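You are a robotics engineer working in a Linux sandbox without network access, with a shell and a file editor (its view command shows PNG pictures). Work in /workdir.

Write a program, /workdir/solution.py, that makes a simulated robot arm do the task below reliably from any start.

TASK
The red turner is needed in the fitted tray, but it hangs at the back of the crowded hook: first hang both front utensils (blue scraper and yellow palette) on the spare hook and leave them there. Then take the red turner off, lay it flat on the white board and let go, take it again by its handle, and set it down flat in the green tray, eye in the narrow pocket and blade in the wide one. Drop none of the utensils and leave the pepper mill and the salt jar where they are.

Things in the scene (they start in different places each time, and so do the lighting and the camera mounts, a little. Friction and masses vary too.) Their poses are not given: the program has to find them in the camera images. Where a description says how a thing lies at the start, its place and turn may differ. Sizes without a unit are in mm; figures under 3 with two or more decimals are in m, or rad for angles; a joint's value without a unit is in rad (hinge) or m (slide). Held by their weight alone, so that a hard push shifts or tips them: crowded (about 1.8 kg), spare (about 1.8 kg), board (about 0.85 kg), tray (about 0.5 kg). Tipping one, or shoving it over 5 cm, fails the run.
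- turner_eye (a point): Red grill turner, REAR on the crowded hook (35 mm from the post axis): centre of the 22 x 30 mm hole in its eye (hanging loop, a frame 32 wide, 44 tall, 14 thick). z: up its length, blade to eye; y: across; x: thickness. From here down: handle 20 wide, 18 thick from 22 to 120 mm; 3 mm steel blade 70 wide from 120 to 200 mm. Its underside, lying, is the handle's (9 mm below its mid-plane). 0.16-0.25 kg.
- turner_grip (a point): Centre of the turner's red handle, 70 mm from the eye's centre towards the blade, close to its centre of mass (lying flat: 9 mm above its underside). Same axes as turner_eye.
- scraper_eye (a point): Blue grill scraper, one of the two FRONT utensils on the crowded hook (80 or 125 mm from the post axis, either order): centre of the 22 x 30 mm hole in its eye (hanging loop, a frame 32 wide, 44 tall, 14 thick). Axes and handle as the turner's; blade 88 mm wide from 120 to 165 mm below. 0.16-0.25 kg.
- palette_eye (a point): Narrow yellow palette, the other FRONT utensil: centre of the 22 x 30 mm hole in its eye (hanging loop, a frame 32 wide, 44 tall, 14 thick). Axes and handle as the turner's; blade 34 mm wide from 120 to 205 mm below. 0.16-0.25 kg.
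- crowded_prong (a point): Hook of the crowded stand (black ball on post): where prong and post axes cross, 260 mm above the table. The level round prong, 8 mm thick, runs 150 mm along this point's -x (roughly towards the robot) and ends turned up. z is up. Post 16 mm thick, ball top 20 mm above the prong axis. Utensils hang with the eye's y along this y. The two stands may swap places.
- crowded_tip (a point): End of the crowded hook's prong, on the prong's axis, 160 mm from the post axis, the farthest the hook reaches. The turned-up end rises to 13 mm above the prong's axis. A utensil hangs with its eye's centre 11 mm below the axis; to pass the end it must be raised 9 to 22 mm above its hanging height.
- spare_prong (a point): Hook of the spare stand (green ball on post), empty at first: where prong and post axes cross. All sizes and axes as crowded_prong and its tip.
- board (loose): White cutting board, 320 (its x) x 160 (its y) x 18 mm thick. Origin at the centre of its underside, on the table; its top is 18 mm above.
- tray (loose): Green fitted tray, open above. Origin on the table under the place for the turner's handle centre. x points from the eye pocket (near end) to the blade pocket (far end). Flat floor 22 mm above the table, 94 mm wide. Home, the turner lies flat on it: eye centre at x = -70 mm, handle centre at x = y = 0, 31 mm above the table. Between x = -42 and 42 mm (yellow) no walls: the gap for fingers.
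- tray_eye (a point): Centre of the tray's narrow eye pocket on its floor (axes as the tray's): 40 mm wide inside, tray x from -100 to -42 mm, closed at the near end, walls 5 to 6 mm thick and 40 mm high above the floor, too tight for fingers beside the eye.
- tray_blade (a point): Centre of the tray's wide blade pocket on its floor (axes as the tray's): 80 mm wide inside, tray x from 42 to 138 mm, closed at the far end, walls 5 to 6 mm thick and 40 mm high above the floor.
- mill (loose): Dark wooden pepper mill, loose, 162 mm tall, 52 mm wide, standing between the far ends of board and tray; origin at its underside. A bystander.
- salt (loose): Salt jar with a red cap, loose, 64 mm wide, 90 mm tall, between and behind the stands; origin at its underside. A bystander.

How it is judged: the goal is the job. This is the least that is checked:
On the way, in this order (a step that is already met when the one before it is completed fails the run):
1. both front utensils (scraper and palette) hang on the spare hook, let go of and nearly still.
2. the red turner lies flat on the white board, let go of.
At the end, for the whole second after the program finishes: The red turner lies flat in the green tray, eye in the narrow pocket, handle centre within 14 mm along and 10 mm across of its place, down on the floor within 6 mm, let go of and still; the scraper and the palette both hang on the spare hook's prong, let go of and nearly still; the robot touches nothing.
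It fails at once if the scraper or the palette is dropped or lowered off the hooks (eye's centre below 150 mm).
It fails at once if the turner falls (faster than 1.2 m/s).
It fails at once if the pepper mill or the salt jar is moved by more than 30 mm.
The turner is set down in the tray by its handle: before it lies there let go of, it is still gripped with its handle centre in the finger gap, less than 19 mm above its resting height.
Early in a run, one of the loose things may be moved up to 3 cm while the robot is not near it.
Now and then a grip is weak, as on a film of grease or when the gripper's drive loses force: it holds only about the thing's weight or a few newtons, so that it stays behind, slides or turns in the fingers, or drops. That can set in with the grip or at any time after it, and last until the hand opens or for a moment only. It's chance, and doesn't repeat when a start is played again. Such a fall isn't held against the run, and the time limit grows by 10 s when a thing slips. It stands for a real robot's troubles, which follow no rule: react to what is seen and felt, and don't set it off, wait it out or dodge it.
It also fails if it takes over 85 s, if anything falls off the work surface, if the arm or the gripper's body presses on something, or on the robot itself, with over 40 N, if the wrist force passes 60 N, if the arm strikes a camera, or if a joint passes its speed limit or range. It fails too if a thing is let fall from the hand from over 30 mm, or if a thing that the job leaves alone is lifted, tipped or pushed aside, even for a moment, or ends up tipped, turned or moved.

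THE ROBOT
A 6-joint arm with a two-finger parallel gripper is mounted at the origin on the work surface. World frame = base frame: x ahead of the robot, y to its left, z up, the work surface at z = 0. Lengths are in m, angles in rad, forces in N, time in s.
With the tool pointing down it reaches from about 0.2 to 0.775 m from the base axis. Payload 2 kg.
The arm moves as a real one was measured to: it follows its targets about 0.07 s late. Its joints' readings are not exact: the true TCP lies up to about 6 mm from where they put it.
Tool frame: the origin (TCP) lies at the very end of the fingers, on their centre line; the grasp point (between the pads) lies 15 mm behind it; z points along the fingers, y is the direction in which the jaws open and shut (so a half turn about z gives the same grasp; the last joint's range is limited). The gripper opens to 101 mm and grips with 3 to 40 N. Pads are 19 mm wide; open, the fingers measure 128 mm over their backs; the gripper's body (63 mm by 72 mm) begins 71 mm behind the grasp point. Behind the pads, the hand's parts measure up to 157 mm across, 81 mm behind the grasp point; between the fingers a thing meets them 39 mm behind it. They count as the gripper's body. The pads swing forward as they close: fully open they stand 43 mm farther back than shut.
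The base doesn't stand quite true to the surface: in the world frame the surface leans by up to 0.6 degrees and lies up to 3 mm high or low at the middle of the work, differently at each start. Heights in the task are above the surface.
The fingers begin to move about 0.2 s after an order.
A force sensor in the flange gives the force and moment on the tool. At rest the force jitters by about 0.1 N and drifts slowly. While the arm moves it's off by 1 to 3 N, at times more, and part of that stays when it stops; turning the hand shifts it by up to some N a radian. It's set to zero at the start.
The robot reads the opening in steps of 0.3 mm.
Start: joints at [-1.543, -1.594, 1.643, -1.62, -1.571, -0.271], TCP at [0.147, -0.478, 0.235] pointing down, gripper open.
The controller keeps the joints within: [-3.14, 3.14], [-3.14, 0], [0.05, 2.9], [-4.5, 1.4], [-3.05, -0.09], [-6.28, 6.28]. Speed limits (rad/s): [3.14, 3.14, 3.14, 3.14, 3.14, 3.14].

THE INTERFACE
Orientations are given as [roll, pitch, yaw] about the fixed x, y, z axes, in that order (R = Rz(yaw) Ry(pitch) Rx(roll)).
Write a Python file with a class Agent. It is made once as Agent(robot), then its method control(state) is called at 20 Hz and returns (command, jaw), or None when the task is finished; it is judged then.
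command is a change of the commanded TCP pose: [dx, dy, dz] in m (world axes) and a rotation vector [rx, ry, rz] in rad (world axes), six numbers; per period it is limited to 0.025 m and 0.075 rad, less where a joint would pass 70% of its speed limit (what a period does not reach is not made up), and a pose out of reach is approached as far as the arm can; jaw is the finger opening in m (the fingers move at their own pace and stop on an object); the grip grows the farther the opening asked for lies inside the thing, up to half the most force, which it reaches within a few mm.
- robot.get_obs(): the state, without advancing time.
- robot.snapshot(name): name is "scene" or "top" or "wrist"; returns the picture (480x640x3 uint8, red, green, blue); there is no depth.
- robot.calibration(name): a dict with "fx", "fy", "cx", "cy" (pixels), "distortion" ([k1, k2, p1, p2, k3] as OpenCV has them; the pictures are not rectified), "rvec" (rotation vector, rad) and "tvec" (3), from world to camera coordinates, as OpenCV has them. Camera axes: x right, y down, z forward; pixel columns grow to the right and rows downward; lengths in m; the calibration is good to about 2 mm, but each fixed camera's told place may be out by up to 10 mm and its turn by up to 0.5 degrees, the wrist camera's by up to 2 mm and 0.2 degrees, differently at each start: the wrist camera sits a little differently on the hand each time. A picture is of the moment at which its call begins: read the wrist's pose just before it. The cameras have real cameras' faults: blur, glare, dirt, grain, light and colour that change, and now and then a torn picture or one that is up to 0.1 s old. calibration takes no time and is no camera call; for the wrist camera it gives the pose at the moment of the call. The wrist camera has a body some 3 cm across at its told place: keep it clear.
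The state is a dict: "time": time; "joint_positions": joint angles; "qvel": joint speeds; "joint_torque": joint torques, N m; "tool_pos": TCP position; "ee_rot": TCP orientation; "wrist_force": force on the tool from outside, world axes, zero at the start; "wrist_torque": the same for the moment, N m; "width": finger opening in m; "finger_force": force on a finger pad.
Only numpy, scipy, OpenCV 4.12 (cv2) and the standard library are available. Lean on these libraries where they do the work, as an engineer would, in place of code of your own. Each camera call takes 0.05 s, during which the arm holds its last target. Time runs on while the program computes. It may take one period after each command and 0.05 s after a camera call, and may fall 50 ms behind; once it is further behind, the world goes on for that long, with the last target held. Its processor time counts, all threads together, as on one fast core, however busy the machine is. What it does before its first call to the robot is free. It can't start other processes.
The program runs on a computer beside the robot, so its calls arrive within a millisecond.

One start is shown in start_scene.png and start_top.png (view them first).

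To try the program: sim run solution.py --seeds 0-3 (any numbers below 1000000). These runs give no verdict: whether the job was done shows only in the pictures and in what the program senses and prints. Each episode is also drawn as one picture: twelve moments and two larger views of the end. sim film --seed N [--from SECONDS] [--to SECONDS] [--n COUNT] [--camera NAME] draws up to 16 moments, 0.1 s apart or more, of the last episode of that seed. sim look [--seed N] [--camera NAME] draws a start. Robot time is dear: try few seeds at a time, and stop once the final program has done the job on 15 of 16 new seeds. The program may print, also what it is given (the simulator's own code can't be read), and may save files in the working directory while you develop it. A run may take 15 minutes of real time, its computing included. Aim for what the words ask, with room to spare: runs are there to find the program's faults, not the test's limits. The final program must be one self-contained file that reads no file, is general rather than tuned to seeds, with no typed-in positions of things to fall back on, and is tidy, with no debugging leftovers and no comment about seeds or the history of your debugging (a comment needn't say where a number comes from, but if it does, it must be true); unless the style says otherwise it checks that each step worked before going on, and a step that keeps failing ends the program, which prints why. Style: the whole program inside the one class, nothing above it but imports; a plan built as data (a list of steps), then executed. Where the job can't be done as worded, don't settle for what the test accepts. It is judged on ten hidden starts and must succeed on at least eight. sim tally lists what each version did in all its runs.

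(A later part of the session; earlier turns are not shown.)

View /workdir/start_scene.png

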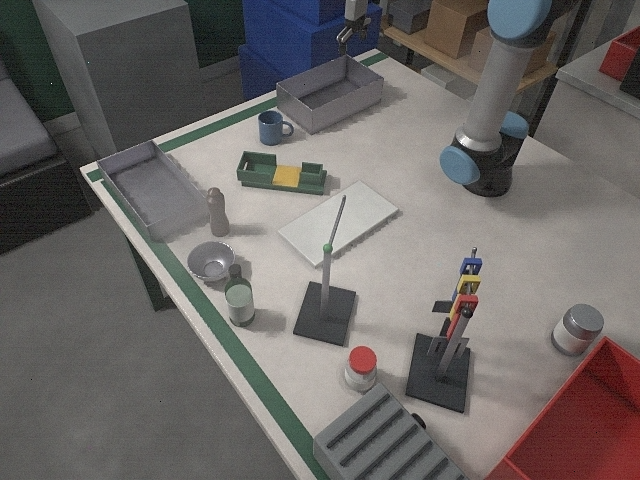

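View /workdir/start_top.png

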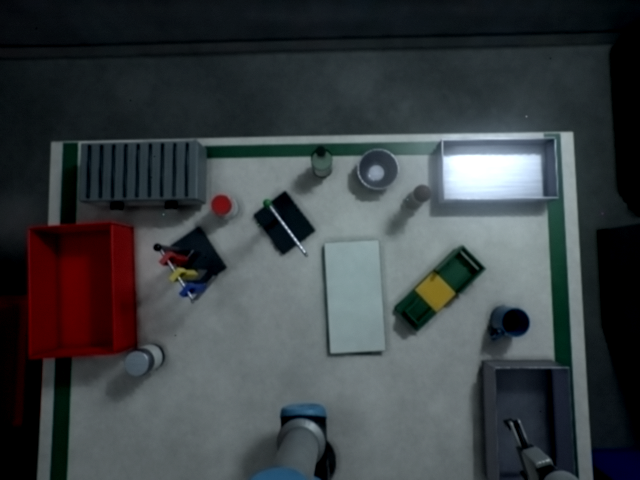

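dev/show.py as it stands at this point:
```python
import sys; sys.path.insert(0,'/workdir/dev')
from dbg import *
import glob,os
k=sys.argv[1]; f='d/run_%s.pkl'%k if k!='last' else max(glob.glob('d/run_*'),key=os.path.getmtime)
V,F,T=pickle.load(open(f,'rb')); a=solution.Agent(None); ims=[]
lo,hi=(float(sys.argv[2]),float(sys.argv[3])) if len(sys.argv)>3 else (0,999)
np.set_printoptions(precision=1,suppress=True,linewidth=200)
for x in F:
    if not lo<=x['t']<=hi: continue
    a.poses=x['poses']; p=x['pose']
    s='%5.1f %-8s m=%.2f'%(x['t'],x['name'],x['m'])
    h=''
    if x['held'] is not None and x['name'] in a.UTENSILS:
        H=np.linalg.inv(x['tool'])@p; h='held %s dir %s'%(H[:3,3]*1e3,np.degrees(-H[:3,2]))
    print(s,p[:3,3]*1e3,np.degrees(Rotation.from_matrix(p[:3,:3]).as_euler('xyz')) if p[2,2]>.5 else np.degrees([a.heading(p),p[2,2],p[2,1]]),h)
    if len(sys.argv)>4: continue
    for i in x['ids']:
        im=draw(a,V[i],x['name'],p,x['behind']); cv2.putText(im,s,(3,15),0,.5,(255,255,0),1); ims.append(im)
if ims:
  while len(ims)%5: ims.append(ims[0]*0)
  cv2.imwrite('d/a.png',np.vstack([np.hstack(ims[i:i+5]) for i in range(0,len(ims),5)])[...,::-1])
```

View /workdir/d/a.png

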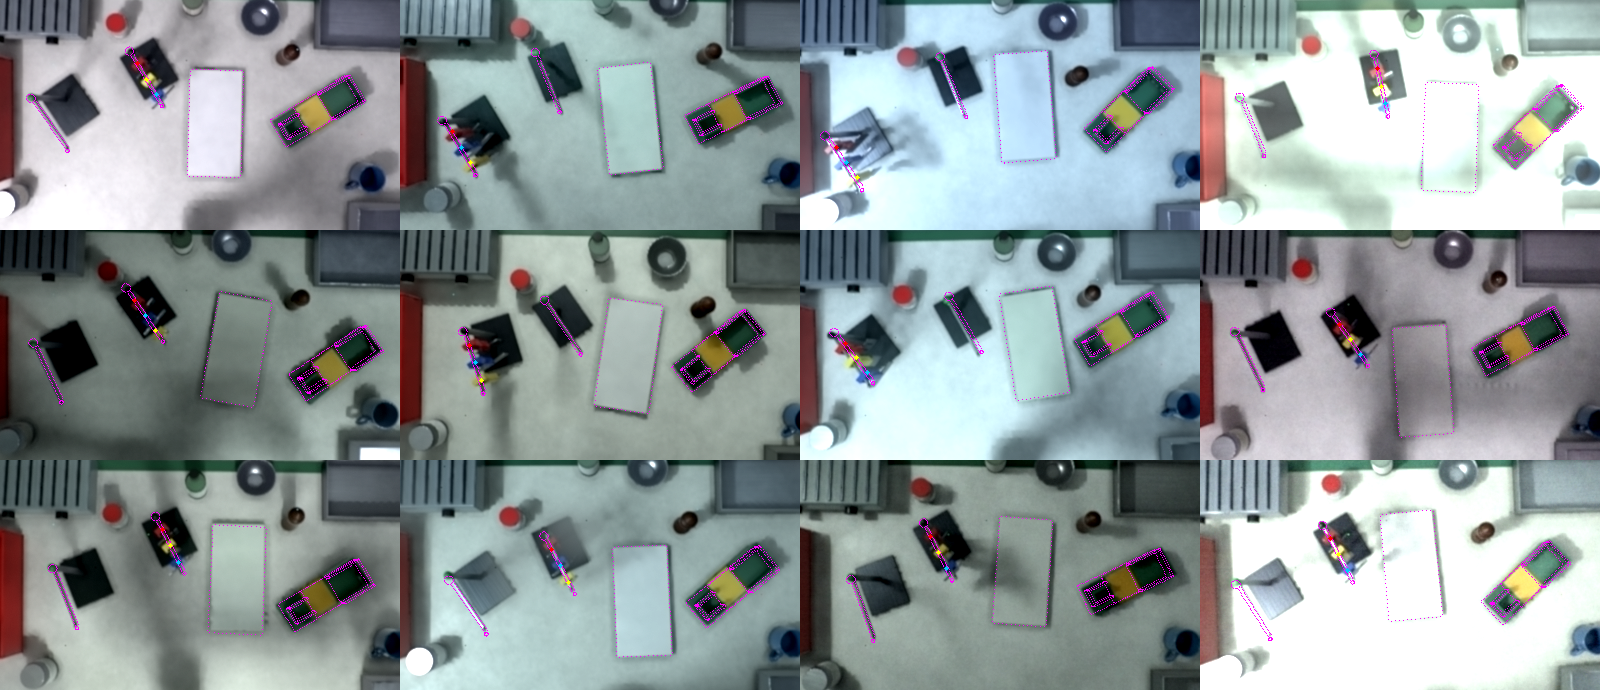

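```bash
cd /workdir; sim run dev/dbg.py --seeds 7; python3 dev/show.py last
```

View /workdir/d/a.png

```text
seed 7: ran (48.42 s, 0.52 s of it while the program computed)
  peaks (forces smoothed over 0.04 s; joint_speed as a share of its limit): {'wrist_N': 5.36, 'joint_speed': 0.57}
  printed:
    key 63101
      3.8 s  done: measure_spare
      5.7 s  done: measure_crowded
      9.8 s  done: unhook palette
     14.9 s  done: hang palette 0.06
     19.7 s  done: unhook scraper
     24.3 s  done: hang scraper 0.105
     29.4 s  done: unhook turner
     35.9 s  done: lay_on_board
     38.0 s  done: measure_tray
     41.9 s  done: take_by_handle
    seat 0.000406192636755294
    end [-0.00027465 -0.00024741  0.03155477] 0.7806451612903226
     47.0 s  done: set_in_tray
seed 7 drawn, picture: /workdir/pics/film_17_7.png
1 run
  3.8 spare    m=0.82 [656.8 110.5 259.7] [ 0.  -0.1 37.4] 
  5.7 turner   m=0.54 [542.5 288.1 249.4] [ 0.1  0.1 34.1] 
  5.7 scraper  m=0.55 [500.  272.2 247.9] [ 0.3 -0.1 34.9] 
  5.7 palette  m=0.51 [459.  258.5 242.1] [ 0.  -0.2 38.4] 
  5.7 crowded  m=0.69 [575.4 299.6 260.6] [-0.   0.  20.5] 
  6.7 palette  m=0.77 [461.4 258.5 244.8] [ 0.6  0.2 35.1] 
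  8.8 palette  m=0.53 [460.7 255.9 265.4] [ 0.8  0.1 23.7] held [  1.5  -0.8 -16.2] dir [ 0.2  0.8 57.3]
 11.5 palette  m=0.60 [515.    2.6 259.2] [ 0.6  0.1 42.4] held [ -0.5  -0.4 -11.9] dir [ 0.2  0.6 57.3]
 14.9 palette  m=0.69 [607.   73.5 248.8] [ 0.2 -0.3 46.6] 
 16.1 scraper  m=0.70 [501.3 272.5 246.8] [ 0.6  0.3 35.7] 
 18.3 scraper  m=0.40 [505.6 273.1 260.3] [ 0.4  0.2 20.5] held [ -4.2  -0.3 -11.1] dir [ 0.2  0.4 57.3]
 21.3 scraper  m=0.38 [513.5   0.3 261.8] [ 0.1 -1.  37.6] held [-3.6 -0.9 -9.4] dir [-1.   0.1 57.3]
 24.3 scraper  m=0.71 [569.3  45.1 246.5] [ 0.7 -0.2 52.8] 
 25.5 turner   m=0.74 [543.7 287.4 247.1] [ 0.4  0.1 35.8] 
 27.7 turner   m=0.44 [546.4 288.3 262.2] [ 0.9 -0.2 24.7] held [ -2.9  -0.5 -13. ] dir [-0.2  0.9 57.3]
 31.2 turner   m=0.59 [444.1 -92.9 283.9] [ 0.8 -0.1  2.9] held [ -0.9  -0.1 -11.9] dir [-0.   0.8 57.3]
 31.2 board    m=0.95 [530.6 -98.2   0.6] [ 0.   0.  -6.9] 
 35.9 turner   m=0.85 [ 429.  -102.6   20.1] [-6.8 -1.   0.1] 
 38.0 tray     m=0.64 [ 567.2 -340.5   -5.6] [  0.6   0.3 -49.3] 
 39.4 turner   m=0.83 [ 428.7 -102.6   20.4] [-6.8 -1.1  0.2] 
 41.9 turner   m=0.86 [ 428.4 -102.5   42.2] [-7.  -1.1  0.8] held [70.1  0.  -5.6] dir [-57.3  -0.2  -1.1]
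 43.9 turner   m=0.86 [ 520.6 -287.9   87.3] [-49.   -2.3  -1.2] held [70.7  0.  -7.3] dir [-57.2   0.1  -2.3]
 47.0 turner   m=0.78 [ 521.  -287.7   25.8] [-49.3  -0.2   0.6]
```

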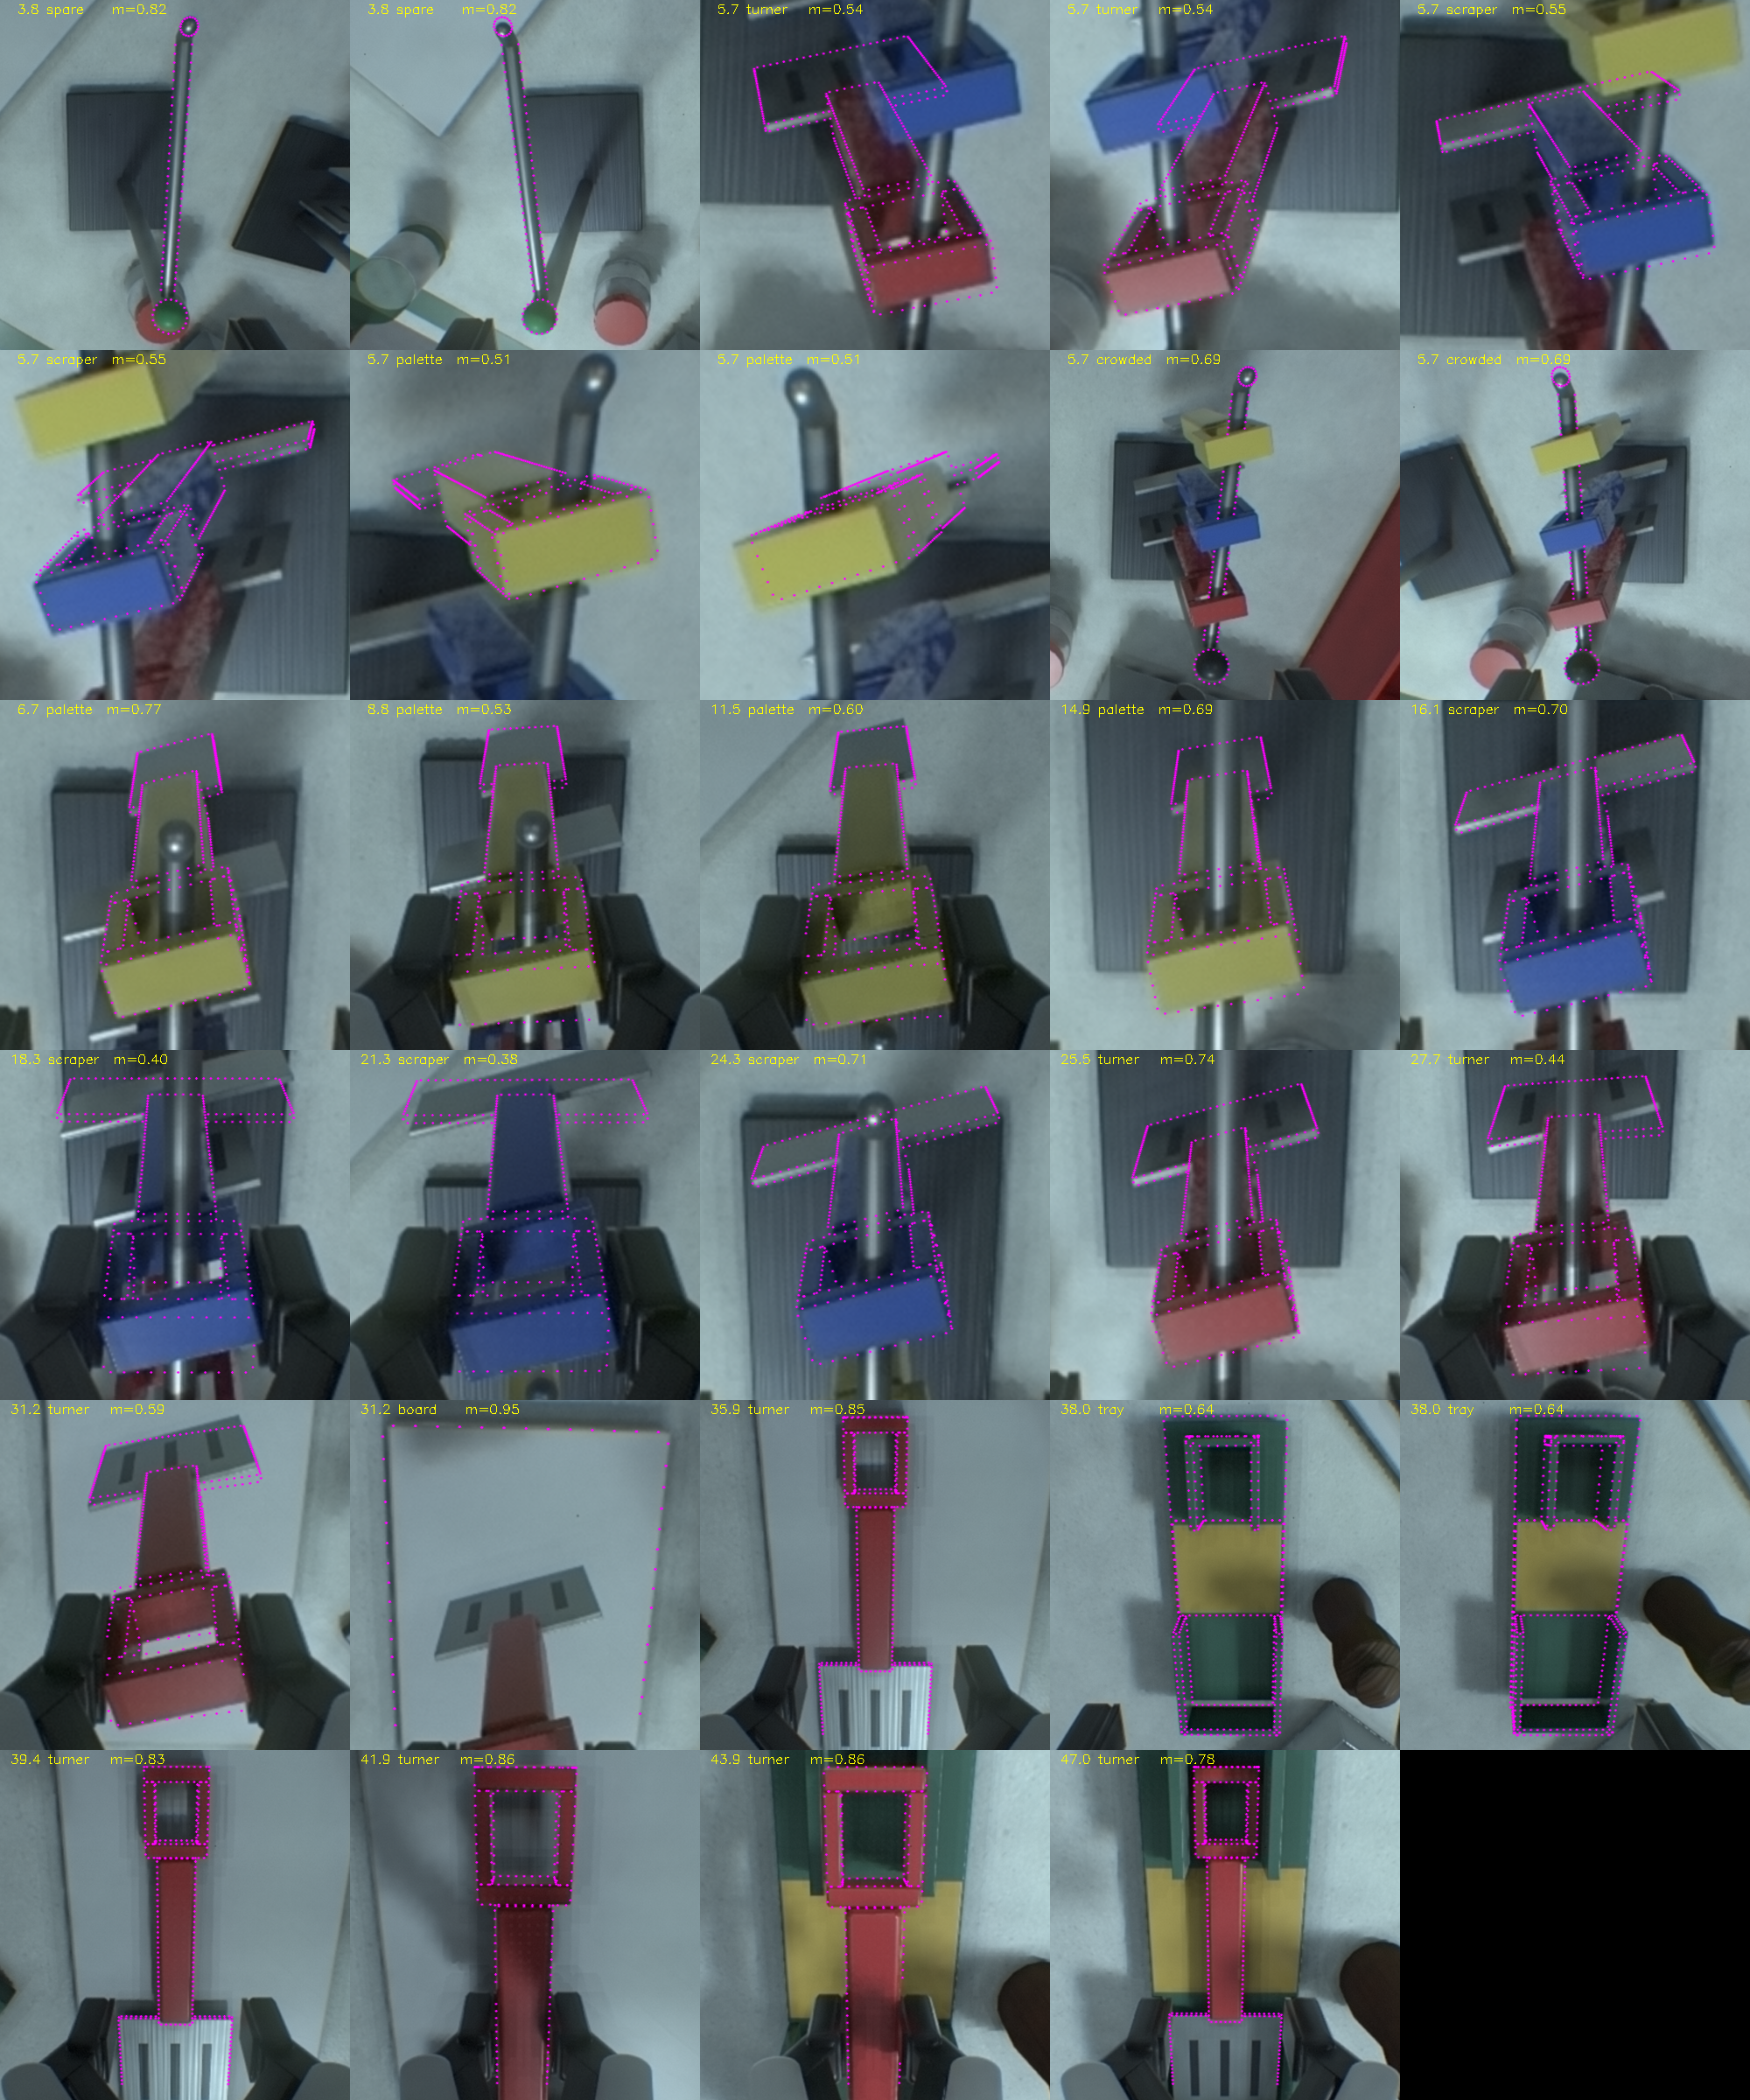

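```bash
cd /workdir; cat > dev/trace.py <<'E'
import sys,pickle,glob,os,numpy as np,cv2
k=sys.argv[1]; f='d/run_%s.pkl'%k if k!='last' else max(glob.glob('d/run_*'),key=os.path.getmtime)
V,F,T=pickle.load(open(f,'rb'))
np.set_printoptions(precision=1,suppress=True,linewidth=200,floatmode='fixed')
for st,h,j in T[::int(sys.argv[4]) if len(sys.argv)>4 else 1]:
    if float(sys.argv[2])<=st['time']<=float(sys.argv[3]): print('%.2f'%st['time'],st['tool_pos']*1e3,'w %.1f ff %.1f'%(st['width']*1e3,st['finger_force']),st['wrist_force'],st['wrist_torque']*100)
E
python3 dev/trace.py last 6.6 14.6 3; echo; python3 dev/trace.py last 31.2 35.2 3; echo;  python3 dev/trace.py last 44 46.3 2; sim film --seed 7 --from 31 --to 36 --n 12 --camera scene
```

View /workdir/pics/film_17_7.png

```text
6.67 [458.9 258.4 292.1] w 58.1 ff 0.0 [-0.6 -4.0  1.3] [-13.9   3.0   0.5]
6.97 [459.0 258.4 290.5] w 58.1 ff 0.0 [-1.4 -4.5  2.1] [-13.4   5.2   0.3]
7.12 [459.7 258.3 278.4] w 58.1 ff 0.0 [-1.2 -4.5  1.3] [-13.8   4.9   2.9]
7.27 [460.4 258.1 260.4] w 58.1 ff 0.0 [-0.8 -4.2  0.8] [-12.3   4.8   3.0]
7.42 [461.1 257.9 243.1] w 58.1 ff 0.0 [-1.6 -4.0  0.0] [-10.0   5.6   2.4]
7.57 [461.5 257.8 234.2] w 58.1 ff 0.0 [-1.2 -4.7  0.5] [-13.9   3.3   0.7]
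7.72 [461.6 257.9 233.6] w 58.1 ff 0.0 [-1.0 -4.2  0.9] [-11.9   4.3   1.6]
7.87 [461.6 257.9 233.7] w 46.6 ff 0.0 [-1.1 -4.2  0.8] [-12.3   2.8   2.6]
8.02 [461.7 257.9 233.9] w 33.2 ff 17.7 [-1.3 -4.8  3.8] [-28.9  13.8   2.1]
8.17 [461.7 257.8 233.9] w 33.2 ff 17.7 [-1.3 -4.9  3.5] [-27.6  15.9   2.1]
8.32 [461.5 257.7 235.2] w 33.2 ff 18.7 [-1.6 -4.7 -2.8] [-12.9   7.8   2.8]
8.47 [461.7 257.4 243.2] w 33.2 ff 18.7 [-0.9 -4.1 -2.6] [-10.6   3.4   2.2]
8.62 [461.9 257.2 249.0] w 33.2 ff 18.7 [-1.2 -4.5 -1.8] [-10.6   3.8   2.0]
8.77 [461.8 257.2 249.2] w 33.2 ff 18.7 [-1.3 -5.1 -2.7] [-11.5   3.7   1.2]
9.07 [461.5 257.0 249.2] w 33.2 ff 18.7 [-0.9 -4.3 -3.0] [-7.0 -6.1  1.7]
9.22 [453.9 254.3 249.0] w 33.2 ff 18.7 [ 0.2 -4.4 -3.3] [ -7.4 -10.2   1.3]
9.37 [437.7 248.5 249.0] w 33.2 ff 18.7 [-1.1 -4.6 -2.5] [-11.2   3.4   1.0]
9.52 [420.7 242.4 249.0] w 33.2 ff 18.7 [-1.4 -4.4 -2.2] [-11.7   3.2   1.6]
9.67 [405.0 236.8 248.9] w 33.2 ff 18.7 [-1.5 -4.6 -1.9] [-18.2  18.5   1.7]
9.82 [398.7 234.5 249.0] w 33.2 ff 18.7 [-1.3 -4.6 -2.2] [-14.0   8.5   2.7]
9.97 [398.4 233.2 248.9] w 33.2 ff 18.7 [-0.4 -3.5 -1.8] [5.0 2.4 1.7]
10.12 [398.4 219.6 248.7] w 33.2 ff 18.7 [-0.9 -2.1 -3.1] [20.2  6.4  0.6]
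10.27 [402.7 185.7 248.6] w 33.2 ff 18.7 [-1.4 -2.7 -1.9] [-0.1 14.4  1.1]
10.42 [414.2 143.3 248.4] w 33.2 ff 18.7 [-1.5 -3.9 -1.4] [-9.2  2.8  1.9]
10.57 [426.5 100.2 248.1] w 33.2 ff 18.7 [-1.2 -3.7 -1.1] [-9.2  0.7 -1.6]
10.72 [438.5  58.8 247.8] w 33.2 ff 18.7 [-3.5 -3.6 -2.0] [-22.0  20.6   2.1]
10.87 [462.5  28.0 247.8] w 33.2 ff 18.7 [-1.8 -4.4 -2.1] [-26.6  17.0   0.3]
11.02 [494.5  10.6 247.4] w 33.2 ff 18.7 [ 1.3 -2.7 -2.7] [-20.5 -22.0   0.5]
11.17 [511.7   3.6 247.1] w 33.2 ff 18.7 [-0.2 -4.0 -2.1] [-17.6 -17.4   1.6]
11.32 [514.4   2.6 247.2] w 33.2 ff 18.7 [-0.5 -3.9 -2.2] [-10.1   0.8   0.7]
11.47 [514.4   2.7 247.3] w 33.2 ff 18.7 [-0.3 -4.0 -2.4] [-10.3   2.4   1.5]
11.77 [515.1   3.2 248.5] w 33.2 ff 18.7 [-0.6 -4.6 -3.0] [-12.4   7.1   1.6]
11.92 [519.5   6.1 251.5] w 33.2 ff 18.7 [-0.6 -3.9 -2.0] [-9.8  4.7 -0.1]
12.07 [525.3  10.6 251.7] w 33.2 ff 18.7 [-0.9 -4.6 -2.5] [-11.2   2.9  -0.7]
12.22 [531.3  15.2 251.6] w 33.2 ff 18.7 [ 0.4 -3.9 -2.2] [-9.5  1.2  0.3]
12.37 [537.2  19.7 251.7] w 33.2 ff 18.7 [-1.4 -3.6 -2.1] [-8.2  2.4 -1.3]
12.52 [542.9  24.0 251.7] w 33.2 ff 18.7 [-0.9 -3.8 -2.2] [-6.1 -1.7 -1.3]
12.67 [544.9  25.6 251.6] w 33.2 ff 18.7 [-0.6 -3.1 -2.2] [-9.9  5.3  0.9]
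12.82 [550.1  29.5 251.8] w 33.2 ff 18.7 [-0.9 -4.3 -2.3] [-16.4  10.4   0.1]
12.97 [561.8  38.5 251.8] w 33.2 ff 18.7 [-1.4 -3.0 -1.9] [-9.0  4.2 -0.8]
13.12 [573.7  47.6 251.8] w 33.2 ff 18.7 [-1.3 -4.1 -1.3] [-11.0   3.0   0.2]
13.27 [585.7  56.7 251.8] w 33.2 ff 18.7 [-0.8 -4.4 -2.6] [-11.1   2.9  -1.1]
13.42 [597.6  65.8 251.9] w 33.2 ff 18.7 [-0.6 -4.2 -2.3] [-10.0   2.0   0.4]
13.57 [607.3  73.2 249.1] w 33.2 ff 18.7 [ 0.3 -3.6 -1.0] [  1.3 -13.7   1.5]
13.72 [608.3  74.2 238.6] w 33.2 ff 18.7 [-1.2 -3.8 -3.8] [-10.0   5.0   0.6]
13.87 [608.4  74.1 237.3] w 33.2 ff 18.7 [-0.5 -3.7 -1.8] [-8.4  1.3 -0.2]
14.02 [608.5  74.1 237.6] w 44.7 ff 0.0 [-0.4 -3.7  0.4] [-9.8  2.8  0.3]
14.17 [608.4  74.1 238.2] w 58.1 ff 0.0 [-0.7 -4.2 -0.3] [-9.0  3.0  0.2]
14.32 [608.3  74.1 251.4] w 58.1 ff 0.0 [-0.5 -3.9 -1.7] [-10.2   2.2   1.1]
14.47 [608.6  74.1 280.1] w 58.1 ff 0.0 [-0.8 -3.6 -0.3] [-9.0  2.6 -0.1]

31.42 [443.8 -92.8 271.7] w 33.2 ff 18.7 [-3.1 -4.2 -1.9] [-6.0 19.8  2.2]
31.57 [456.1 -95.4 266.1] w 33.2 ff 18.7 [-3.8 -4.2 -1.4] [-6.0 34.3  0.7]
31.72 [ 481.3 -100.6  253.8] w 33.2 ff 18.7 [-3.7 -4.9 -1.9] [-8.6 40.5 -0.1]
31.87 [ 507.8 -106.1  240.9] w 33.2 ff 18.7 [-3.8 -4.2 -2.9] [-5.7 61.6  1.3]
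32.02 [ 534.3 -111.6  228.2] w 33.2 ff 18.7 [-3.8 -4.7 -2.1] [-5.3 78.8  0.8]
32.17 [ 554.1 -115.6  218.2] w 33.2 ff 18.7 [-3.6 -3.8 -3.3] [-3.2 84.5 -1.8]
32.32 [ 558.1 -116.5  216.1] w 33.2 ff 18.7 [-4.3 -4.0 -1.9] [-1.7 98.4 -2.4]
32.47 [ 556.3 -116.3  209.8] w 33.2 ff 18.7 [-2.0 -3.9 -1.3] [-3.7 82.1 -2.3]
32.62 [ 544.5 -114.8  199.5] w 33.2 ff 18.7 [-4.0 -5.1 -2.6] [  1.5 117.5  -2.6]
32.77 [ 528.7 -112.8  190.5] w 33.2 ff 18.7 [-4.2 -4.3 -2.9] [  5.4 144.3  -2.6]
32.92 [ 514.1 -111.1  180.3] w 33.2 ff 18.7 [-4.2 -4.5 -2.1] [  4.5 148.3  -5.2]
33.07 [ 500.6 -109.6  169.8] w 33.2 ff 19.0 [-5.6 -4.7  4.6] [13.6 46.5  3.1]
33.22 [ 487.9 -108.0  157.2] w 33.2 ff 17.6 [-4.6 -3.9  3.3] [20.1 51.2  8.5]
33.37 [ 475.8 -106.5  144.1] w 33.2 ff 17.8 [-3.6 -4.8  1.4] [18.9 48.6  8.0]
33.52 [ 464.5 -105.1  130.0] w 32.5 ff 17.9 [-3.4 -5.5  1.5] [ 9.4 56.0  5.0]
33.67 [ 454.0 -103.9  115.3] w 31.9 ff 17.9 [-4.7 -5.1  1.4] [-1.5 61.8 -0.7]
33.82 [ 445.2 -102.8   99.7] w 31.6 ff 17.9 [-4.7 -5.3  1.7] [-7.4 47.0  0.7]
33.97 [ 437.7 -101.9   83.4] w 31.6 ff 18.0 [-4.5 -4.1  0.2] [-0.9 36.7  3.2]
34.12 [ 431.9 -101.2   66.4] w 31.6 ff 18.0 [-4.2 -4.7  2.0] [-4.6 26.7  3.6]
34.27 [ 427.6 -100.6   49.0] w 31.6 ff 18.1 [-2.5 -4.8  0.4] [-5.4 15.8  3.3]
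34.42 [ 425.0 -100.3   31.7] w 31.6 ff 18.1 [-2.0 -3.9 -0.5] [-5.5  3.1  3.0]
34.57 [ 423.7 -100.1   22.2] w 31.6 ff 18.1 [-2.8 -4.6 -0.1] [-7.6 -2.5  4.2]
34.72 [ 423.7 -100.1   21.6] w 31.6 ff 18.1 [-3.0 -4.6  0.3] [-6.0 -5.1  4.6]
34.87 [ 423.7 -100.2   21.6] w 43.1 ff 0.0 [-3.1 -4.9  0.4] [-12.1   8.4   2.6]
35.02 [ 423.6 -100.1   21.7] w 58.1 ff 0.0 [-2.8 -4.7 -0.2] [-12.2   9.4   3.5]
35.17 [423.5 -99.9  31.9] w 58.1 ff 0.0 [-3.5 -5.2 -2.3] [-11.7  17.0   3.6]

44.17 [ 567.0 -341.4   79.6] w 19.1 ff 17.9 [-4.6 -3.2 -1.9] [-4.7 11.7  4.5]
44.27 [ 567.0 -341.6   76.1] w 19.1 ff 17.9 [-4.4 -4.5 -1.6] [-8.4 11.8  6.8]
44.37 [ 567.0 -341.8   70.2] w 19.1 ff 17.9 [-5.4 -4.7 -1.2] [-9.0 14.0  6.0]
44.47 [ 567.0 -341.9   64.2] w 19.1 ff 17.9 [-4.9 -3.9 -1.3] [-6.4 13.3  5.8]
44.57 [ 567.1 -341.8   58.1] w 19.1 ff 17.9 [-4.6 -4.2 -2.5] [-7.3 12.1  6.8]
44.67 [ 567.1 -341.7   52.1] w 19.1 ff 17.9 [-5.6 -4.2 -2.3] [-8.9 13.5  6.4]
44.77 [ 567.1 -341.7   46.2] w 19.1 ff 17.9 [-4.4 -4.1 -2.2] [-8.0 12.1  6.3]
44.87 [ 567.1 -341.6   40.2] w 19.1 ff 17.9 [-4.9 -3.8 -1.8] [-6.7 12.5  5.2]
44.97 [ 567.2 -341.5   34.2] w 19.1 ff 17.9 [-5.7 -4.4 -2.3] [-10.5  14.4   6.7]
45.07 [ 567.2 -341.4   28.3] w 19.1 ff 17.9 [-5.0 -4.3 -2.5] [-7.1 14.3  6.4]
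45.17 [ 567.1 -341.3   24.7] w 19.1 ff 17.9 [-4.9 -4.0 -3.2] [-6.6 13.8  6.8]
45.27 [ 567.2 -341.4   23.8] w 19.1 ff 17.9 [-4.9 -4.2 -2.4] [-9.0 12.4  6.4]
45.37 [ 567.2 -341.4   22.5] w 19.1 ff 17.9 [-4.9 -4.1 -2.1] [-8.6 12.0  7.3]
45.47 [ 567.2 -341.4   21.0] w 19.1 ff 17.9 [-5.2 -4.3 -1.6] [-6.8 13.4  6.3]
45.57 [ 567.2 -341.3   19.5] w 19.1 ff 17.9 [-4.9 -4.4 -2.3] [-8.3 11.6  6.1]
45.67 [ 567.4 -341.6   18.7] w 19.1 ff 19.1 [-5.7 -3.3  5.4] [17.0 50.9  5.5]
45.77 [ 567.3 -341.4   18.8] w 19.1 ff 18.2 [-4.2 -4.0 -1.5] [-15.1   2.8   6.6]
45.87 [ 567.2 -341.4   18.8] w 19.1 ff 18.3 [-4.2 -4.1 -1.2] [-16.3   4.4   5.9]
45.97 [ 567.3 -341.4   18.9] w 30.6 ff 0.0 [-4.4 -3.7 -0.1] [-10.2  10.7   4.7]
46.07 [ 567.2 -341.4   18.9] w 43.4 ff 0.0 [-4.4 -3.9 -0.2] [-9.6 11.6  5.4]
46.17 [ 567.1 -341.2   21.4] w 45.0 ff 0.0 [-4.9 -3.6 -1.6] [-9.4 12.5  4.5]
46.27 [ 567.0 -341.2   32.6] w 45.0 ff 0.0 [-4.3 -5.1 -2.3] [-11.6  11.6   7.1]
picture: /workdir/pics/part_0_7.png
```

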